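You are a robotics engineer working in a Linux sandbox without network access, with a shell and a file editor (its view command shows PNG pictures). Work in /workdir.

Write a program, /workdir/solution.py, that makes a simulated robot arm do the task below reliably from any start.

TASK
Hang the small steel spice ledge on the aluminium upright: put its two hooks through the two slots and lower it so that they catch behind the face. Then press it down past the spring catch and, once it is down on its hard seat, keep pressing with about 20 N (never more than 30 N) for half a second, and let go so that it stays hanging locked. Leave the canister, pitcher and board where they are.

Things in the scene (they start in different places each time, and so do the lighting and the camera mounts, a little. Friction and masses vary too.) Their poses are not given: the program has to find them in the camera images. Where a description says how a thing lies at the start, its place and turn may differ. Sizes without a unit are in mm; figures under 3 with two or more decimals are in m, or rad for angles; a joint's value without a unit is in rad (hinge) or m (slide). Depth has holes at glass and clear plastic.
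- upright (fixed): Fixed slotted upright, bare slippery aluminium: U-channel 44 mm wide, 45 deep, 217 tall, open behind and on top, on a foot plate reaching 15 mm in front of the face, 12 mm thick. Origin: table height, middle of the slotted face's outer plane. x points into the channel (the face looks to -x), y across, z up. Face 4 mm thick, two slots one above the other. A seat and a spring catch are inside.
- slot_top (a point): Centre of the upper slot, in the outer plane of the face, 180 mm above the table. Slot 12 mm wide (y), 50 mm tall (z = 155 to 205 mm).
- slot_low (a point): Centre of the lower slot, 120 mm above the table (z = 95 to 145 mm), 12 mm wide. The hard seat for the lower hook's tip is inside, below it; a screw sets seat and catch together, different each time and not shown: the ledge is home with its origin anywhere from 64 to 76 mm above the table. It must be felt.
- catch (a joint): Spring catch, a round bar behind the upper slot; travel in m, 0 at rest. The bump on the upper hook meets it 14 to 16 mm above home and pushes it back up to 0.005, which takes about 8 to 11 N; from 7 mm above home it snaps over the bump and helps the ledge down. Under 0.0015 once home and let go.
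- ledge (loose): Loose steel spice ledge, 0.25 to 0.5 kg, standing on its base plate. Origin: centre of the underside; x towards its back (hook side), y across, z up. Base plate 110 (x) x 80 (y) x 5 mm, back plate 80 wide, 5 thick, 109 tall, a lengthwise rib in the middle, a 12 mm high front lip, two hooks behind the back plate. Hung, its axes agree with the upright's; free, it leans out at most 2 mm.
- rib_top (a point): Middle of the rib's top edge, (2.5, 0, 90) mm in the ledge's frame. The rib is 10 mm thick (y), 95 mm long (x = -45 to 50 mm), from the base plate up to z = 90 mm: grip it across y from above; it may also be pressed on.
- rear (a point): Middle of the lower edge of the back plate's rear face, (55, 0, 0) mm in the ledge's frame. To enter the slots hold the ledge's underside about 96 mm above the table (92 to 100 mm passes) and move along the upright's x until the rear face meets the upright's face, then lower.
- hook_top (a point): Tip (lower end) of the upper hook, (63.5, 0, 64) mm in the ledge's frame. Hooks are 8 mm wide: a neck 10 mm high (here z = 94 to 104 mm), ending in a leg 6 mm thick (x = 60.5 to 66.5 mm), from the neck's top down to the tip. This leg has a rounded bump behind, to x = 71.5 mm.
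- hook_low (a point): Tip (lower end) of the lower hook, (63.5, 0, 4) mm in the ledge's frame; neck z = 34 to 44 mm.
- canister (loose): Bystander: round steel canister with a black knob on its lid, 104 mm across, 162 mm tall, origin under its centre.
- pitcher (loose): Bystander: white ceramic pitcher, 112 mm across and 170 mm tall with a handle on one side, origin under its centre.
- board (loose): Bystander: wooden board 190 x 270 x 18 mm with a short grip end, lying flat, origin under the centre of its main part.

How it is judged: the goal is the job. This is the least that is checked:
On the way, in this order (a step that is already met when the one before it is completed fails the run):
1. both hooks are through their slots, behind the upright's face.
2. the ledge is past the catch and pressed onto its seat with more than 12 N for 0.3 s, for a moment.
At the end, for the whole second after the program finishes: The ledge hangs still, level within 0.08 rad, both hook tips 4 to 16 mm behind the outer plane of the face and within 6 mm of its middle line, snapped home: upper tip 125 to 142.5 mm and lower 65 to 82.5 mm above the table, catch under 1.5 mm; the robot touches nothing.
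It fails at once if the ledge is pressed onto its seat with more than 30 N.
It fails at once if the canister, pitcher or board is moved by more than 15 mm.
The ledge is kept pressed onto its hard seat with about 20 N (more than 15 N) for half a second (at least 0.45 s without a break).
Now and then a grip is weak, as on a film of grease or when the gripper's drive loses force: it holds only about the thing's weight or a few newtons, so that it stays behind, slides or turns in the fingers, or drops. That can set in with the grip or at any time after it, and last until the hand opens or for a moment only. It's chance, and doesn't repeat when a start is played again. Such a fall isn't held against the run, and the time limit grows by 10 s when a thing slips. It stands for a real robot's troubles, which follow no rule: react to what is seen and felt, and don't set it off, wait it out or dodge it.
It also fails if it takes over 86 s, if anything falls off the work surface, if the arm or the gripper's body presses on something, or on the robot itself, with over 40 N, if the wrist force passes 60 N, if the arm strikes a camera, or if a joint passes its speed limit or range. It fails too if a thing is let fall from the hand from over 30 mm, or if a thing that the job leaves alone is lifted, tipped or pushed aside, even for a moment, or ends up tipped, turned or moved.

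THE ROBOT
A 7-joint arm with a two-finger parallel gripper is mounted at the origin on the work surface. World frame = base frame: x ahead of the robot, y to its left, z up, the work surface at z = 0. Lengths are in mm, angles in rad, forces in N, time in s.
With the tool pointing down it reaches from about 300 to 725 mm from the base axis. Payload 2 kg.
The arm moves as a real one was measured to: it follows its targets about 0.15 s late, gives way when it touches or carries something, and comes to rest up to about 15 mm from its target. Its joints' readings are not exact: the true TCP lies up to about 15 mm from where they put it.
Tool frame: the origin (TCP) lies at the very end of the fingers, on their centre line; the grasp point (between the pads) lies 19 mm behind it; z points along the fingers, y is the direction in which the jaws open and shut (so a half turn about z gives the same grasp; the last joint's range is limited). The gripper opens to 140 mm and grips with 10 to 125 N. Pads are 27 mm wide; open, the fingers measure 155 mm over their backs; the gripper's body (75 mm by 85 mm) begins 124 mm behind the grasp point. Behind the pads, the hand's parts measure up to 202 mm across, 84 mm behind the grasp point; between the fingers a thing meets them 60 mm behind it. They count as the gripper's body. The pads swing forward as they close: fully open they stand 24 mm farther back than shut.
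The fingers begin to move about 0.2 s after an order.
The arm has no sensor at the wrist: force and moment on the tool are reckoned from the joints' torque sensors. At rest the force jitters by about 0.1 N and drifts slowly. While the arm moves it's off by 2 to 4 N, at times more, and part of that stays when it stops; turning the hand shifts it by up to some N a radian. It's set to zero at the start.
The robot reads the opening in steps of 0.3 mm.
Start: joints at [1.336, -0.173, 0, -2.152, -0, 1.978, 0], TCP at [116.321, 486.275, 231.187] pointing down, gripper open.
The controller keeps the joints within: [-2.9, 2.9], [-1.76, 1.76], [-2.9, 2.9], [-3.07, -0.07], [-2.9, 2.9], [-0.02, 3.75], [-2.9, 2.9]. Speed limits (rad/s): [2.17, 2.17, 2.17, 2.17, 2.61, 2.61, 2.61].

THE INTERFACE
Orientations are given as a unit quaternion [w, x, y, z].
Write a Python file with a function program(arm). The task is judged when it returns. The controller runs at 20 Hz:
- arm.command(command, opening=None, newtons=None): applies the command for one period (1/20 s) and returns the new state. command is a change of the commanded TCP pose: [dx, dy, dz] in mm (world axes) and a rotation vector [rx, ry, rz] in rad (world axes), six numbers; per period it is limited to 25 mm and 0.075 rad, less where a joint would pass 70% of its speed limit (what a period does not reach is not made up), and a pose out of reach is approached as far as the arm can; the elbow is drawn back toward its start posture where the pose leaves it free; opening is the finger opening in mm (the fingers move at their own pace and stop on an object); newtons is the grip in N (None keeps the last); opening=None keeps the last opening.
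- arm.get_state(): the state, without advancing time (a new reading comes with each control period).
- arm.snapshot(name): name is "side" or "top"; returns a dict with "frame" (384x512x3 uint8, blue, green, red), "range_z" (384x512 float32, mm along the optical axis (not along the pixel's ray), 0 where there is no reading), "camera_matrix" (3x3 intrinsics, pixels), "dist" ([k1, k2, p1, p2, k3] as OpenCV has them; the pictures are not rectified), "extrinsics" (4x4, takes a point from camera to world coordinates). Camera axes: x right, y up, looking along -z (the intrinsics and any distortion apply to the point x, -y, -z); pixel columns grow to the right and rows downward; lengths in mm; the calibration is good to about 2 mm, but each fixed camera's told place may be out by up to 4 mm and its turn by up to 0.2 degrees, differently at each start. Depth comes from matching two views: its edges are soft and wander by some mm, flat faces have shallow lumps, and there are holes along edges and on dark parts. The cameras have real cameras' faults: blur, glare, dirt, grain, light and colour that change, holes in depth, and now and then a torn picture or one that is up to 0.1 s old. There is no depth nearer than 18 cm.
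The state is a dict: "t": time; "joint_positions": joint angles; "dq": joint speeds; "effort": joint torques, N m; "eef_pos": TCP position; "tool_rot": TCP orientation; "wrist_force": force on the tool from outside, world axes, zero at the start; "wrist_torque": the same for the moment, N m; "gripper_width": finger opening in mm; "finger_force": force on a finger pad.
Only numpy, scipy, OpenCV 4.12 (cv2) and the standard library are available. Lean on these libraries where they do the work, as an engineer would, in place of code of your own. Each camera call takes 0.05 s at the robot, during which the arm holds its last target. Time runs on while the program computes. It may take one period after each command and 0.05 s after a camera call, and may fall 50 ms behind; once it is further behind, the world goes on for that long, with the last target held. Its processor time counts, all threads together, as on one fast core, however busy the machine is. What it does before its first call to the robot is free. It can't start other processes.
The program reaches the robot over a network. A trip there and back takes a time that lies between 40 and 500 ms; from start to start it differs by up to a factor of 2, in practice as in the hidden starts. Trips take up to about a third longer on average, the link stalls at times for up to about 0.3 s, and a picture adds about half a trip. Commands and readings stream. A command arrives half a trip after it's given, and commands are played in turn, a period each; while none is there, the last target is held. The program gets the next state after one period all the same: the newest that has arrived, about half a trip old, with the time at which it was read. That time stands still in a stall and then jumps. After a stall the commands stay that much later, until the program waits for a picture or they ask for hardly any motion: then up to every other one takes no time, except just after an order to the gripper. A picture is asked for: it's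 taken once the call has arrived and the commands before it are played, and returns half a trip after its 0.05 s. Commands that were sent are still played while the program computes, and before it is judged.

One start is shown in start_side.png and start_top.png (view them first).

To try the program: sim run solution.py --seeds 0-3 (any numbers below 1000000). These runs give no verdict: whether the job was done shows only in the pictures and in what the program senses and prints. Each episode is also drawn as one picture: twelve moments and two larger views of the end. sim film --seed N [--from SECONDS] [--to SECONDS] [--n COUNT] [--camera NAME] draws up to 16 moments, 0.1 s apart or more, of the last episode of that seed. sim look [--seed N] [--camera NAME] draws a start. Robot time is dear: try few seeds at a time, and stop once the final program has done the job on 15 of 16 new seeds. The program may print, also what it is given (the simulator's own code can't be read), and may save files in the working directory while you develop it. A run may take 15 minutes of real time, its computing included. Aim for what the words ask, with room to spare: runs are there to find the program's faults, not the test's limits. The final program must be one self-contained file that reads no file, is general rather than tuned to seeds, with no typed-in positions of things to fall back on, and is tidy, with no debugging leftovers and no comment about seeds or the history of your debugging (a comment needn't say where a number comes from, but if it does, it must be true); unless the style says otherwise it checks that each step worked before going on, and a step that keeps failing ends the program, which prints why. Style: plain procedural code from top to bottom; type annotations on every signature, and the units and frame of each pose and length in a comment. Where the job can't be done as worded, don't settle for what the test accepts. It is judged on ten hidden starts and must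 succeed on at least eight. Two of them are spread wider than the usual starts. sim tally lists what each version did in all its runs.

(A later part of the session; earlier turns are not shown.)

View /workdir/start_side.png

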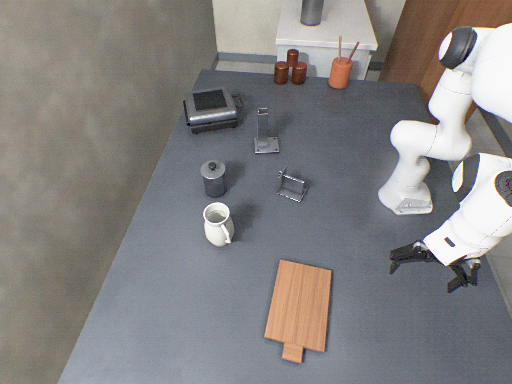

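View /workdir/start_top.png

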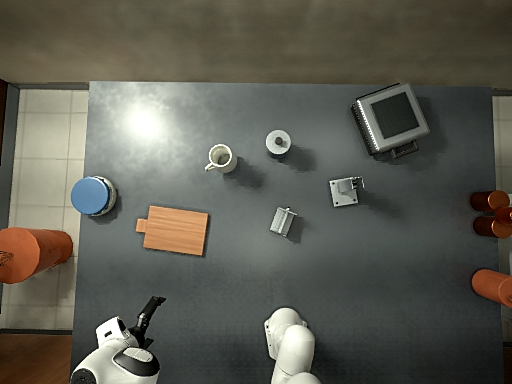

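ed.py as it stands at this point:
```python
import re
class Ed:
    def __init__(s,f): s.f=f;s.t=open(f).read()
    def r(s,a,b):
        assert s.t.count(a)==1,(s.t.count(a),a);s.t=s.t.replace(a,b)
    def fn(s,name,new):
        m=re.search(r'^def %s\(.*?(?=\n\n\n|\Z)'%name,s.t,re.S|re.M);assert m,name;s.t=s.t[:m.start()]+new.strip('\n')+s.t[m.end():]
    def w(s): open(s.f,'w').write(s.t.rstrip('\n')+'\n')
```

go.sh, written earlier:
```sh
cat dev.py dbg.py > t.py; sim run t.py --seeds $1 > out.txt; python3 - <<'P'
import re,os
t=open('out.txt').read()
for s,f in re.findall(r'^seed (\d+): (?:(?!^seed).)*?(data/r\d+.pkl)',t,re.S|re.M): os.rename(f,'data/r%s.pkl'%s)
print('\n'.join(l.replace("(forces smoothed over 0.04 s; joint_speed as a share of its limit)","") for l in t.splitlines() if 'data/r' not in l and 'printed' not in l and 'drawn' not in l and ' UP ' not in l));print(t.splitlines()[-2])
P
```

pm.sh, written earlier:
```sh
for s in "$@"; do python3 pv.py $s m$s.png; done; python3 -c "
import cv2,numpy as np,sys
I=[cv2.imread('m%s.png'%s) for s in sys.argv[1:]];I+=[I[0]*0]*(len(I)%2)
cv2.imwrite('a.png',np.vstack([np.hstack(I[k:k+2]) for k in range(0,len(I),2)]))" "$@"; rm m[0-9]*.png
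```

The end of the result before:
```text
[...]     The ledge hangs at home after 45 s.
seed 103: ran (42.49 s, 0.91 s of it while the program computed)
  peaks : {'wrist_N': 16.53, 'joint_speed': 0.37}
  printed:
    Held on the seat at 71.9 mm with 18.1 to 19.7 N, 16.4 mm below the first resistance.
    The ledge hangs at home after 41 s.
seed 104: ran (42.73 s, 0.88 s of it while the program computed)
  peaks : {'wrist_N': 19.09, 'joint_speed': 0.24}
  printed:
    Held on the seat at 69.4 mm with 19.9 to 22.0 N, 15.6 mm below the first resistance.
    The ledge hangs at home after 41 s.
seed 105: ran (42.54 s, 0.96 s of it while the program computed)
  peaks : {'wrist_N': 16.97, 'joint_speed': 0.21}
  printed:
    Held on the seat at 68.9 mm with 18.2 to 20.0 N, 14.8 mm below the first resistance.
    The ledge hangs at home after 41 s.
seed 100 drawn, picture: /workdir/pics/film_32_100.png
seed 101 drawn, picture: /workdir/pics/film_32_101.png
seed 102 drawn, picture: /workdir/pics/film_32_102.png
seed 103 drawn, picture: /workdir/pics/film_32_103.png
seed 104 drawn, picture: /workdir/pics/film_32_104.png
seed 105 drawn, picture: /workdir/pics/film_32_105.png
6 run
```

```bash
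cd /workdir; echo "TRIES=1" > ex2.py; bash go.sh 100-100 ex2.py; grep UP out.txt; python3 - <<'E'
from dev import *
import pickle
np.set_printoptions(suppress=True)
d=pickle.load(open('data/r100.pkl','rb'))
for g in d['LOG'][::10]:
    s=g[1];print(g[0],round(s['t'],1),s['eef_pos'].round(),s['wrist_force'].round(1),s['joint_positions'].round(2))
E
```

View /workdir/pics/film_32_100.png

```text
seed 100: ran (25.02 s, 0.58 s of it while the program computed)
  peaks : {'wrist_N': 15.48, 'joint_speed': 0.43}
    LEDGE 0.77 [563.8  69. ] 95.2
      see t=14.8 0.9 [152.0 -338.3 91.2 | -0.023 0.008 -1.202] [158.1 -336.9 90.6 | -0.023 0.008 -1.202] dp -0.020
      room 22.6 r 785.0
      room 33.2 r 785.0
    Try 1 failed at 23.6 s: the arm does not reach its goal.
    Giving up after 1 tries.
1 run
seed 100 drawn, picture: /workdir/pics/film_33_100.png
    UP 0.88 [(0.0, [627.4, -304.8], 161.9), (1.75, [624.5, -303.6], 163.9), (0.58, [628.3, -294.0], 165.1)]
pick_up 1.5 [116. 485. 230.] [-0.   0.2 -0.1] [ 1.34 -0.17  0.   -2.15 -0.    1.98 -0.  ]
pick_up 2.0 [121. 484. 230.] [-1.1  0.4 -0.2] [ 1.33 -0.17 -0.01 -2.15 -0.    1.98  0.01]
pick_up 2.5 [155. 460. 249.] [-2.1  0.6  0.6] [ 1.28 -0.23 -0.04 -2.17 -0.    1.94  0.12]
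pick_up 3.0 [219. 402. 264.] [-1.9  1.4  1.6] [ 1.16 -0.32 -0.09 -2.21 -0.01  1.89  0.33]
pick_up 3.5 [297. 332. 263.] [-1.8  1.6  0.5] [ 0.99 -0.36 -0.14 -2.25 -0.04  1.89  0.6 ]
pick_up 4.0 [379. 243. 264.] [-2.7  2.6  0.6] [ 0.78 -0.35 -0.2  -2.24 -0.06  1.89  0.91]
pick_up 4.5 [458. 168. 264.] [-1.7  2.1  1.1] [ 0.61 -0.23 -0.24 -2.12 -0.06  1.89  1.2 ]
pick_up 5.0 [522. 110. 264.] [-2.2  3.1  1. ] [ 0.49 -0.1  -0.26 -1.98 -0.04  1.89  1.45]
pick_up 5.5 [561.  81. 263.] [-1.9  2.9 -0.1] [ 0.41 -0.   -0.26 -1.88 -0.02  1.89  1.59]
pick_up 6.0 [564.  80. 263.] [-2.1  3.1  0.3] [ 0.37  0.01 -0.23 -1.87 -0.01  1.89  1.62]
pick_up 6.5 [555.  78. 204.] [-1.   3.9  2. ] [ 0.34  0.06 -0.19 -1.95 -0.01  1.97  1.62]
pick_up 7.0 [555.  78. 136.] [-0.5  3.2  0.6] [ 0.31  0.12 -0.16 -2.05 -0.    2.14  1.62]
settle 7.5 [558.  79. 132.] [-0.6  2.5  0.5] [ 0.28  0.12 -0.14 -2.06  0.    2.16  1.62]
grip 8.0 [564.  83. 133.] [-0.9  2.3  0.3] [ 0.26  0.12 -0.12 -2.06  0.02  2.18  1.62]
grip 8.5 [561.  84. 107.] [-1.3  2.7  1.3] [ 0.24  0.15 -0.1  -2.1   0.02  2.25  1.62]
grip 9.0 [562.  85.  59.] [-1.1  3.4  0.6] [ 0.23  0.22 -0.08 -2.13  0.03  2.35  1.62]
settle 9.5 [564.  86.  49.] [-1.1  3.2  1.2] [ 0.22  0.24 -0.07 -2.13  0.03  2.38  1.62]
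settle 10.0 [564.  85.  49.] [-1.2  3.5  1.3] [ 0.21  0.24 -0.06 -2.13  0.03  2.38  1.62]
settle 10.5 [562.  85.  48.] [-1.3  3.3  1.2] [ 0.2   0.24 -0.05 -2.14  0.03  2.38  1.62]
settle 11.0 [562.  85.  48.] [-1.7  3.4  1.1] [ 0.19  0.24 -0.05 -2.14  0.03  2.38  1.62]
tare 11.5 [562.  84.  48.] [-1.   3.3  1.1] [ 0.19  0.24 -0.04 -2.14  0.02  2.38  1.61]
set_fingers 12.0 [562.  84.  48.] [-1.2  3.7  0.7] [ 0.19  0.24 -0.04 -2.14  0.02  2.38  1.61]
set_fingers 12.5 [565.  84.  48.] [-3.   3.4  6.7] [ 0.18  0.24 -0.04 -2.14  0.02  2.39  1.61]
lift 13.0 [565.  84.  48.] [-2.8  3.3  5.4] [ 0.18  0.24 -0.04 -2.14  0.02  2.39  1.61]
lift 13.5 [573.  86.  71.] [-0.7  3.3 -4.3] [ 0.18  0.21 -0.03 -2.12  0.01  2.36  1.61]
lift 14.0 [572.  86. 136.] [-0.6  2.9 -3.1] [ 0.18  0.11 -0.03 -2.07  0.01  2.21  1.61]
carry 15.3 [570.  86. 142.] [-1.4  2.9 -5. ] [ 0.17  0.11 -0.03 -2.06  0.01  2.19  1.61]
carry 15.8 [573.  87. 209.] [-0.2  3.3 -3.2] [ 0.17  0.05 -0.03 -1.96  0.01  2.04  1.61]
carry 16.3 [571.  87. 251.] [-0.9  3.5 -3.8] [ 0.17  0.02 -0.03 -1.88  0.01  1.93  1.61]
carry 16.8 [570.  82. 250.] [-1.   4.5 -3.3] [ 0.16  0.02 -0.03 -1.88  0.01  1.93  1.6 ]
carry 17.3 [573.  55. 250.] [-0.7  5.3 -3.4] [ 0.12  0.02 -0.03 -1.88  0.01  1.93  1.46]
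carry 17.8 [597. -12. 253.] [-1.3  2.7 -3.2] [ 0.05  0.07 -0.08 -1.81  0.01  1.93  1.16]
carry 18.3 [655. -90. 252.] [-2.2  3.1 -4.2] [-0.05  0.28 -0.09 -1.54  0.01  1.86  0.84]
carry 18.8 [ 709. -171.  250.] [-0.3  2.6 -3.5] [-0.17  0.54 -0.09 -1.16  0.03  1.74  0.52]
carry 19.3 [ 725. -248.  253.] [-1.4  2.8 -4.1] [-0.29  0.57 -0.06 -1.12  0.03  1.83  0.2 ]
carry 19.8 [ 714. -303.  251.] [-1.3  2.  -3.9] [-0.38  0.58 -0.04 -1.12  0.03  1.86 -0.06]
carry 20.3 [ 706. -320.  251.] [-2.4  2.2 -4.2] [-0.41  0.58 -0.03 -1.12  0.03  1.86 -0.17]
carry 20.8 [ 706. -318.  242.] [-1.5  1.4 -2.6] [-0.41  0.59 -0.03 -1.12  0.03  1.86 -0.17]
carry 21.3 [ 703. -316.  168.] [-2.   1.7 -4.7] [-0.42  0.7  -0.02 -1.1   0.03  1.86 -0.17]
settle 21.8 [ 705. -316.  144.] [-4.3  4.  -4. ] [-0.42  0.76 -0.02 -1.07  0.03  1.87 -0.17]
settle 22.3 [ 708. -313.  145.] [-5.5  4.6 -4. ] [-0.42  0.76 -0.01 -1.07  0.03  1.87 -0.17]
settle 22.8 [ 710. -311.  143.] [-8.2  6.8 -2.4] [-0.41  0.76 -0.01 -1.07  0.02  1.88 -0.17]
settle 23.3 [ 711. -311.  143.] [-10.6  10.3  -0.9] [-0.41  0.76 -0.01 -1.07  0.02  1.88 -0.15]
```

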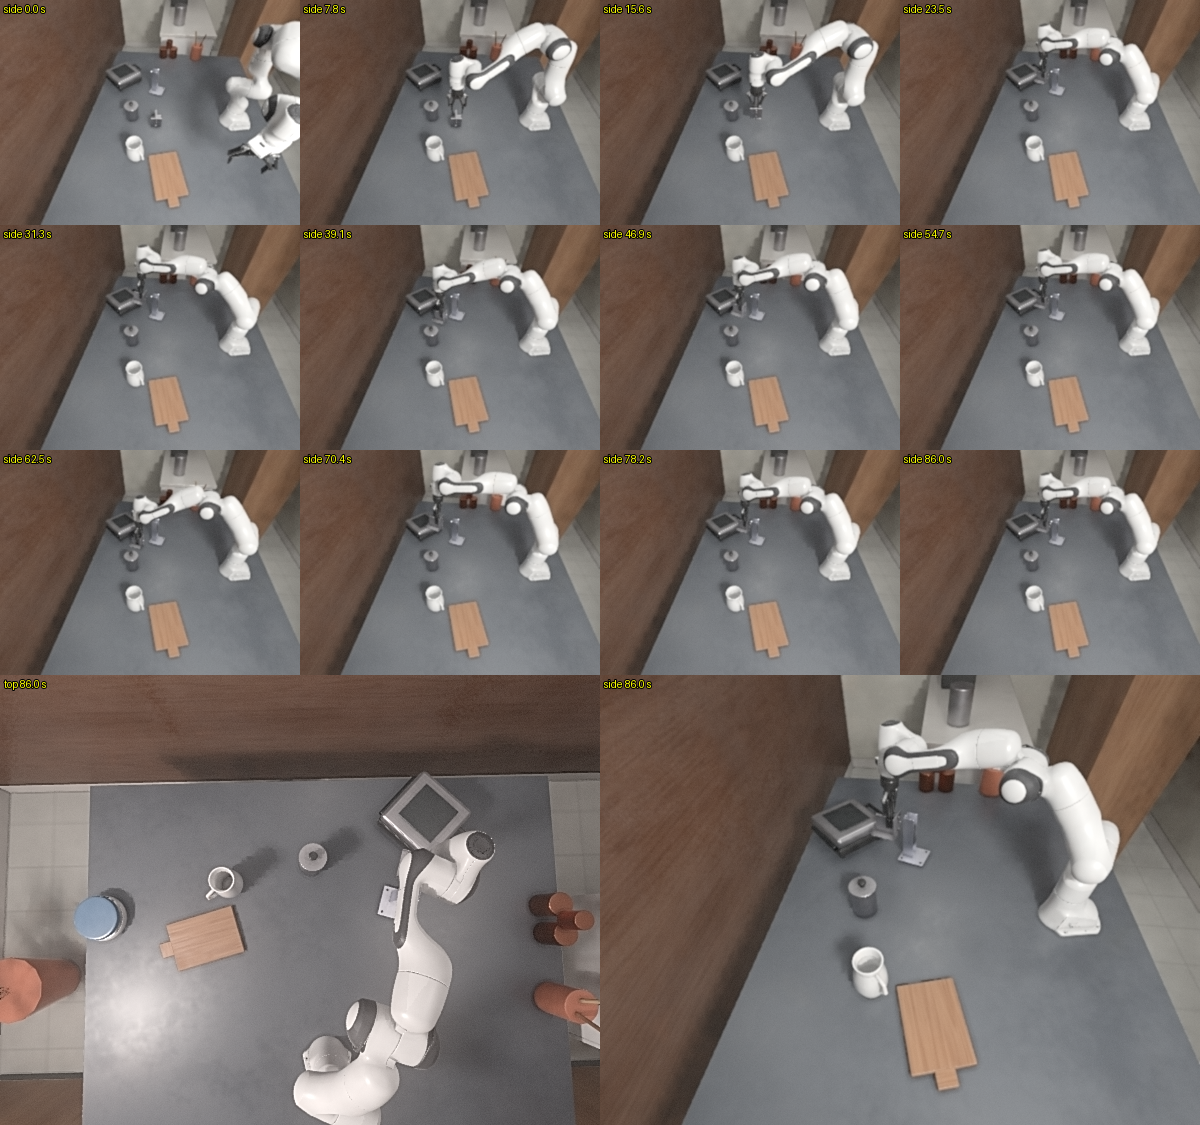

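```bash
cd /workdir; python3 - <<'E'
from dev import *
import pickle
np.set_printoptions(suppress=True,linewidth=200)
for n in(0,2,3,4,5,6,9,10,11,12,100):
    d=pickle.load(open('data/r%s.pkl'%(n or 505727),'rb'));vs=[make_view(x[1]) for x in d['SHOTS'][:2]];U=d['SC']['upright']
    sc=survey(vs,U,find_standing(vs,LEDGE,find_blobs(vs[0],55,125),28)[1])
    print(n,[round(float(room_along(sc['bystander_room'],np.r_[apply(U,GRASP_PLACE+[x,0,96]),yaw_of(U)][None],0)[0])) for x in(-106,-95,-85,-78,-72,-55)])
P=apply(np.linalg.inv(U),vs[0]['points'][vs[0]['depth']>0])
from scipy.stats import binned_statistic_2d as b
print(np.nan_to_num(b(P[:,0],P[:,1],P[:,2],'max',[np.arange(-260,21,10),np.arange(-100,131,10)])[0],nan=-1).astype(int))
E
```

```text
0 [46, 57, 67, 74, 80, 97]
2 [91, 96, 102, 106, 109, 120]
3 [59, 63, 68, 70, 73, 77]
4 [67, 76, 83, 89, 94, 109]
5 [43, 52, 59, 63, 66, 78]
6 [88, 96, 103, 109, 113, 125]
9 [78, 84, 91, 96, 100, 113]
10 [81, 91, 101, 108, 114, 131]
11 [37, 45, 54, 60, 65, 81]
12 [82, 90, 98, 103, 108, 121]
100 [0, 2, 12, 17, 21, 36]
[[120 119 118 123 121 123 117 124 124 126 123 124 125 124 127 131 126 123 123 120 115 116 117]
 [115 117 118 117 114 117 119 126 125 124 126 127 123 124 126 124 128 124 122 122 115 114 119]
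 [113 113 116 118 118 116 121 124 126 129 122 126 123 122 121 125 123 126 123 117 118 117 115]
 [111 114 117 119 118 121 118 121 124 121 125 126 127 129 124 125 126 121 120 118 117 117 109]
 [ -1 109 113 114 115 116 117 118 122 119 121 125 121 125 127 125 126 123 118 117 115 112  85]
 [ -2   0  98 106 111 115 111 115 115 119 120 121 120 122 131 125 122 120 120 117 111 102  82]
 [ -6  -3   1   0 102 109 114 116 115 114 117 120 117 116 116 125 122 119 121 119 109  98  94]
 [  0   2   0   0   4   0   7 105 111 108 118 116 118 117 116 120 123 116 116 117 103  89 100]
 [  0   1   3   0   4   0   1   3 103 100 114 114 112 114 113 115 115 119 119 112  81  43  22]
 [  2   4   0   0   1   1   2   4   0   1  95 105 113 110 115 116 116 115 118  98  47  22   7]
 [  4   2   1   2  -1   5   2   3   0   2   2   1 102 109 113 113 114 115 106  79  27   1   3]
 [  5   1   3   0   1   1   1   0   0  -2   0   0  -1  36  57 110 113 113  78  14   2   2   1]
 [  6   4   5   0   1   5   1   1   2   1   3   4   0  -1   2  39  51  54  21   5   2   2   3]
 [  2   4   4   3   4  -1  -2   2   4   2   2   3   3   0   0   1   5   3   1   6   4   6   5]
 [  2   4   1   2   1   0   0   8   2   5   0   4   0  -1   3   4   4   0   4   5   8  10   7]
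 [  2   3   2   3  -1   0   3  -1   0   0   2   3   6   0  -1   4   5   7   0   6   5   3   5]
 [  0   1   1   4   0   0   5   1   4   6   4   7   5   3   1   1   6   7   3   6   1   5   5]
 [  1   0  -4   0   0   0   0   5   9   6   7   6   1   2   3   5   3   2   4   5   3   5   2]
 [  1  -1  -2  -1   0   6   4  11   8   6   6   4   3   4   5   6   7   4   6   2   5   3   3]
 [  1   0   1   0   0   5   7   8   5   8   4   4   1   0   3   5   3   2   1   3   3   2   3]
 [  1   2   0   3   5   5   2   2   4   2   6   1   0   4   2   3   4   6   7   2   5   5   0]
 [  2   3   4   2   0   1   4   5   3   0   2   0   0   6  41  37  30  32  18  23  23   7   2]
 [  3   0   3   2   0   2   1   2   0   2   2   2  35  19  -1  44  -1  60  -1  34  -1   3   1]
 [  2   0   5   4   0   3   3   3   1   0   1  18  33  -1  -1  -1 109  -1  -1  39  15   4   2]
 [  1  10   6   3   3  10  12   9   7  12  39  47  -1  -1 154  -1  -1  -1  -1  -1  29   0   5]
 [  5   2   1   5   6   6  15  12  13 202 180 192 186 192  -1  -1  -1  -1  -1  -1  32   4   4]
 [  4   0   0   3   5   8  13  14 204 207 175 160 203 198  -1  -1  -1  -1  -1  -1  18   5   3]
 [  5   4   3   2   2   8  11  13 199 204 185 172 176 198 186  -1  -1  -1  -1  47  18   2   2]]
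```

```bash
cd /workdir; python3 - <<'E'
from ed import Ed
e=Ed('dev.py')
e.r("FLUSH_X = -55.0","GATE_X = -79.0  # mm, upright frame: ledge origin with its hooks just short of the face\nFLUSH_X = -55.0")
e.r('''    """What stays put, given the world poses of upright and ledge: obstacles and the side camera's backdrop."""''','''    """What stays put, given the world poses of upright and ledge.

    That is the upright, clearance maps, the side camera's backdrop (depth, mm) and the
    world pose at which the ledge waits before the face, above anything that stands near.
    """''')
e.r('''    table = -side["camera"]''','''    near_stage = (np.abs(apply(np.linalg.inv(upright), points)[:, :2] - [STAGE_X - 22, 0]) < [66, 72]).all(axis=1)
    stage_z = max(ENTRY_Z, points[near_stage, 2].max(initial=0) + 22)  # mm above the table
    table = -side["camera"]''')
e.r('''"backdrop": backdrop.astype(np.float32),
''','''"waiting": upright @ pose([STAGE_X, 0, stage_z]),
            "backdrop": backdrop.astype(np.float32),
''')
e.r("def choose_grasp(ledge: Array, upright: Array)","def choose_grasp(ledge: Array, waiting: Array)")
e.r("of the grasp and of the wait before the face, from world poses.","of the grasp and of the wait, from the ledge's two world poses.")
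e.r("    frames = [ledge, upright @ pose([STAGE_X, 0, ENTRY_Z])]  # world poses of the ledge","    frames = [ledge, waiting]")
e.r('choose_grasp(ledge, scene["upright"])','choose_grasp(ledge, scene["waiting"])')
e.fn('keeps_clear','''
def keeps_clear(room: Array, path: Array, flip: float, margin: float) -> bool:
    """Whether waypoints (mm and rad, world frame) leave the held ledge a margin (mm); less will do near a tight end."""
    along = room_along(room, path, flip)
    print('  room',along.min().round(1),'r',np.hypot(*path[-1,:2]).round(),'z',path[-1,2].round()) #DBG
    near_ends = [along[end] - 4 + 0.2 * np.linalg.norm(path[:, :2] - path[end, :2], axis=1) for end in (0, -1)]
    return bool(np.all(along >= np.minimum(margin, np.min(near_ends, axis=0))))
''')
e.r('''    if keeps_clear(scene["column_room"], level, flip, 28) and keeps_clear(scene["bystander_room"], level, flip, 38):
''','''    if (keeps_clear(scene["column_room"], level, flip, 28) and keeps_clear(scene["bystander_room"], level, flip, 38)
            and room_along(scene["bystander_room"], level, flip).min() > 25):
''')
e.r('''    for start, goal in zip(points, points[1:]):
        step(robot, offset(hand_down(goal[:3], goal[3]), hand_down(start[:3], start[3])))
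        grip_failed = (was_holding and not holding(robot)) or (was_firm and not firm(robot))
        if grip_failed or np.linalg.norm(robot["state"]["wrist_force"] - force) > guard:
            return False
''','''    sent = []
    for start, goal in zip(points, points[1:]):
        sent.append(offset(hand_down(goal[:3], goal[3]), hand_down(start[:3], start[3])))
        step(robot, sent[-1])
        if (was_holding and not holding(robot)) or (was_firm and not firm(robot)):
            return False
        if np.linalg.norm(robot["state"]["wrist_force"] - force) > guard:
            for change in sent[-4:]:  # take back what the lagging arm has yet to do
                step(robot, -change)
            return False
''')
e.r('''    for _ in range(40):
        error = offset(goal, tool_pose(robot))
''','''    force = robot["state"]["wrist_force"]
    for _ in range(40):
        if np.linalg.norm(robot["state"]["wrist_force"] - force) > 10:
            raise StepFailed("something is in the arm's way")
        error = offset(goal, tool_pose(robot))
''')
e.r('''def enter_slots(''','''def approach(robot: Record, scene: Record) -> None:
    """Bring the hooks close to the face, and only then down to the slots if the ledge has waited higher."""
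    tare(robot)
    for height in (scene["waiting"][2, 3], ENTRY_Z):  # mm, upright frame
        for _ in range(round(5 / PERIOD)):
            place, force, _ = feel(robot, scene)
            if not firm(robot):
                raise Slipped("the grip gave out in front of the face")
            error = np.array([GATE_X, 0, height, 0, 0, 0]) - place  # mm and rad, upright's axes
            if error[0] < 5 and np.abs(error[1:3]).max() < 1.5:
                break
            change = np.clip(SERVO_GAIN * error, -1.3, 1.3)
            change[:3] += 0.3 * (force - np.clip(force, -4, 4))
            nudge(robot, scene, change)
        if np.abs(error[:3]).max() > 9:
            raise StepFailed("the ledge does not get in front of the slots")


def enter_slots(''')
e.r('''until they go through."""
    tare(robot)
''','''until they go through."""
''')
e.r('''(force[0] < -3 and place[0] > FLUSH_X - 24)''','force[0] < -3')
e.r('''        aligned = touched or np.abs(aim - place)[1:3].max() < 1.5 or place[0] < FLUSH_X - 30
        fastest = 1.3 if place[0] < FLUSH_X - 30 else 0.6  # mm a period
        change[0] = np.clip(fastest * (1 + force[0] / SEARCH_FORCE), -1, fastest * aligned)
''','''        change[0] = np.clip(0.1 * (SEARCH_FORCE + force[0]), -1, 0.6)
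''')
e.r("        if place[0] < STAGE_X + 12:","        if place[0] < STAGE_X + 12 or (place[0] < GATE_X and force[0] > 5):")
e.r('''        change[2] = np.clip(0.12 * (force[2] - SEAT_FORCE)''','''        if force[2] > 15:
            change *= 0.3  # corrections in the other axes would disturb the pressing force
        change[2] = np.clip(0.12 * (force[2] - SEAT_FORCE)''')
e.r("SEAT_FORCE = 20.0  # N","SEAT_FORCE = 19.7  # N from the hand and the ledge's weight; the catch adds a little")
e.w()
E
bash go.sh 100-100; bash go.sh 106-108; bash pm.sh 100 106 107 108
```

View /workdir/a.png

```text
seed 100: stopped at 96.01 s: out of time (96.01 s, 2.03 s of it while the program computed)
  peaks : {'wrist_N': 46.15, 'joint_speed': 0.48}
    LEDGE 0.76 [564.1  70.4] 94.9
      see t=14.8 0.91 [153.3 -338.3 91.3 | -0.017 0.004 -1.206] [159.5 -337.4 92.7 | -0.017 0.004 -1.206] dp 0.011
      room 21.1 r 785.0 z 193.0
      room 33.2 r 785.0 z 250.0
      see t=24.0 0.91 [-113.3 0.8 147.0 | 0.023 0.122 0.008] [-117.1 -14.1 145.4 | 0.023 0.122 0.008] dp 0.022
    Try 1 failed at 40.1 s: the hooks did not find the slots.
      see t=42.1 0.95 [-55.0 -0.0 76.0 | 0.000 0.000 -0.000] [-96.4 -0.4 102.3 | -0.000 0.350 -0.000] dp 0.350
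      see t=42.8 0.96 [-68.8 -1.8 88.0 | 0.015 0.000 0.003] [-95.0 -1.0 102.1 | 0.014 0.327 0.006] dp 0.326
      room 0.0 r 785.0 z 193.0
      room 0.0 r 785.0 z 250.0
    Try 2 failed at 44.0 s: the grip gave out or the ledge met something on the way.
      room 0.0 r 752.0 z 209.0
      room 0.0 r 752.0 z 250.0
      see t=55.3 0.98 [-40.6 118.3 0.0 | 0.000 0.000 -0.008] [-59.5 104.1 0.2 | 0.000 0.000 -0.008] dp 0.072
      see t=61.3 0.81 [-61.8 121.2 94.4 | -0.001 -0.004 -0.008] [-60.7 104.7 95.9 | -0.001 -0.004 -0.008] dp 0.010
      room 20.7 r 785.0 z 193.0
      room 33.2 r 785.0 z 250.0
      see t=68.4 0.9 [-110.4 2.4 147.1 | 0.013 0.105 -0.002] [-108.1 -12.9 146.8 | 0.013 0.105 -0.002] dp -0.011
    Try 3 failed at 84.5 s: the hooks did not find the slots.
      see t=86.3 0.97 [-55.0 -0.0 76.0 | 0.000 0.000 -0.000] [-85.3 -1.2 102.5 | 0.000 0.274 -0.000] dp 0.274
      see t=86.9 0.92 [-60.5 -2.2 94.0 | 0.005 -0.022 -0.010] [-83.4 -0.7 103.8 | 0.007 0.250 -0.009] dp 0.272
      room 2.1 r 755.0 z 146.0
      room 3.6 r 755.0 z 250.0
1 run
seed 100 drawn, picture: /workdir/pics/film_34_100.png
seed 106: ran (43.39 s, 0.96 s of it while the program computed)
  peaks : {'wrist_N': 20.04, 'joint_speed': 0.35}
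    LEDGE 0.88 [466.1 229.1] 70.8
      see t=15.3 0.94 [102.9 -350.6 94.2 | 0.004 -0.008 -1.875] [109.3 -352.0 95.6 | 0.004 -0.008 -1.875] dp -0.023
      room 33.9 r 663.0 z 144.0
      room 55.1 r 663.0 z 144.0
      see t=21.4 0.86 [-107.2 -0.8 94.5 | 0.001 0.008 0.005] [-104.6 -8.6 97.7 | 0.001 0.008 0.005] dp -0.004
      see t=29.0 0.88 [-57.1 -2.5 96.3 | 0.039 0.016 0.051] [-55.0 -3.2 97.0 | 0.039 0.016 0.051] dp -0.032
      seat [-55.1 -3.2 77.6 | 0.048 0.004 0.060] [-2.9 -1.  20.3] [748. 559. 255.] v_impact [0. 0. 0. 0.] catch 11.4
    Held on the seat at 77.6 mm with 17.8 to 20.3 N, 14.4 mm below the first resistance.
      see t=41.9 0.9 [-55.0 0.0 76.0 | 0.000 0.000 -0.000] [-54.5 0.1 71.0 | 0.000 0.000 -0.000] dp -0.034
    The ledge hangs at home after 42 s.
seed 107: ran (44.06 s, 0.95 s of it while the program computed)
  peaks : {'wrist_N': 19.92, 'joint_speed': 0.3}
    LEDGE 0.78 [506.5  40.1] 129.8
      see t=14.3 0.89 [19.2 -270.1 91.7 | -0.008 0.004 -0.989] [22.8 -275.7 95.0 | -0.008 0.004 -0.989] dp -0.015
      room 32.1 r 687.0 z 144.0
      room 69.5 r 687.0 z 144.0
      see t=19.2 0.88 [-104.6 -0.5 96.9 | 0.005 -0.003 0.003] [-110.8 -13.5 96.0 | 0.005 -0.003 0.003] dp 0.031
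      see t=29.7 0.92 [-51.9 -0.2 93.9 | 0.005 -0.012 0.039] [-55.8 -1.6 96.4 | 0.005 -0.012 0.039] dp 0.048
      seat [-56.0 -0.7 70.6 | 0.002 -0.031 0.022] [-2.7  0.  20.1] [  95. -424.  202.] v_impact [14. 24. 40. 11.] catch 7.7
    Held on the seat at 70.6 mm with 18.0 to 20.1 N, 14.1 mm below the first resistance.
      see t=42.5 0.95 [-55.0 0.0 76.0 | 0.000 0.000 -0.000] [-55.6 -2.1 70.7 | 0.000 0.000 -0.000] dp -0.006
    The ledge hangs at home after 43 s.
seed 108: stopped at 30.79 s: the force at the wrist passed 60 N (30.79 s, 0.88 s of it while the program computed)
  peaks : {'wrist_N': 60.26, 'joint_speed': 0.55}
    LEDGE 0.84 [563.8  97.3] 120.1
    Try 1 failed at 12.2 s: the ledge did not come up with the hand.
      see t=15.0 1.0 [147.2 -155.2 0.0 | 0.000 0.000 -0.956] [146.7 -153.8 -3.8 | 0.000 0.000 -0.956] dp -0.011
      see t=21.2 0.94 [148.4 -155.1 98.4 | 0.000 -0.006 -0.951] [150.2 -157.7 100.2 | 0.000 -0.006 -0.951] dp -0.037
      room 24.1 r 792.0 z 235.0
      room 34.3 r 792.0 z 250.0
      see t=29.3 0.88 [-115.7 1.1 192.9 | 0.005 0.193 0.004] [-120.3 -13.7 193.9 | 0.005 0.193 0.004] dp 0.028
3 run
seed 108 drawn, picture: /workdir/pics/film_37_108.png
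```

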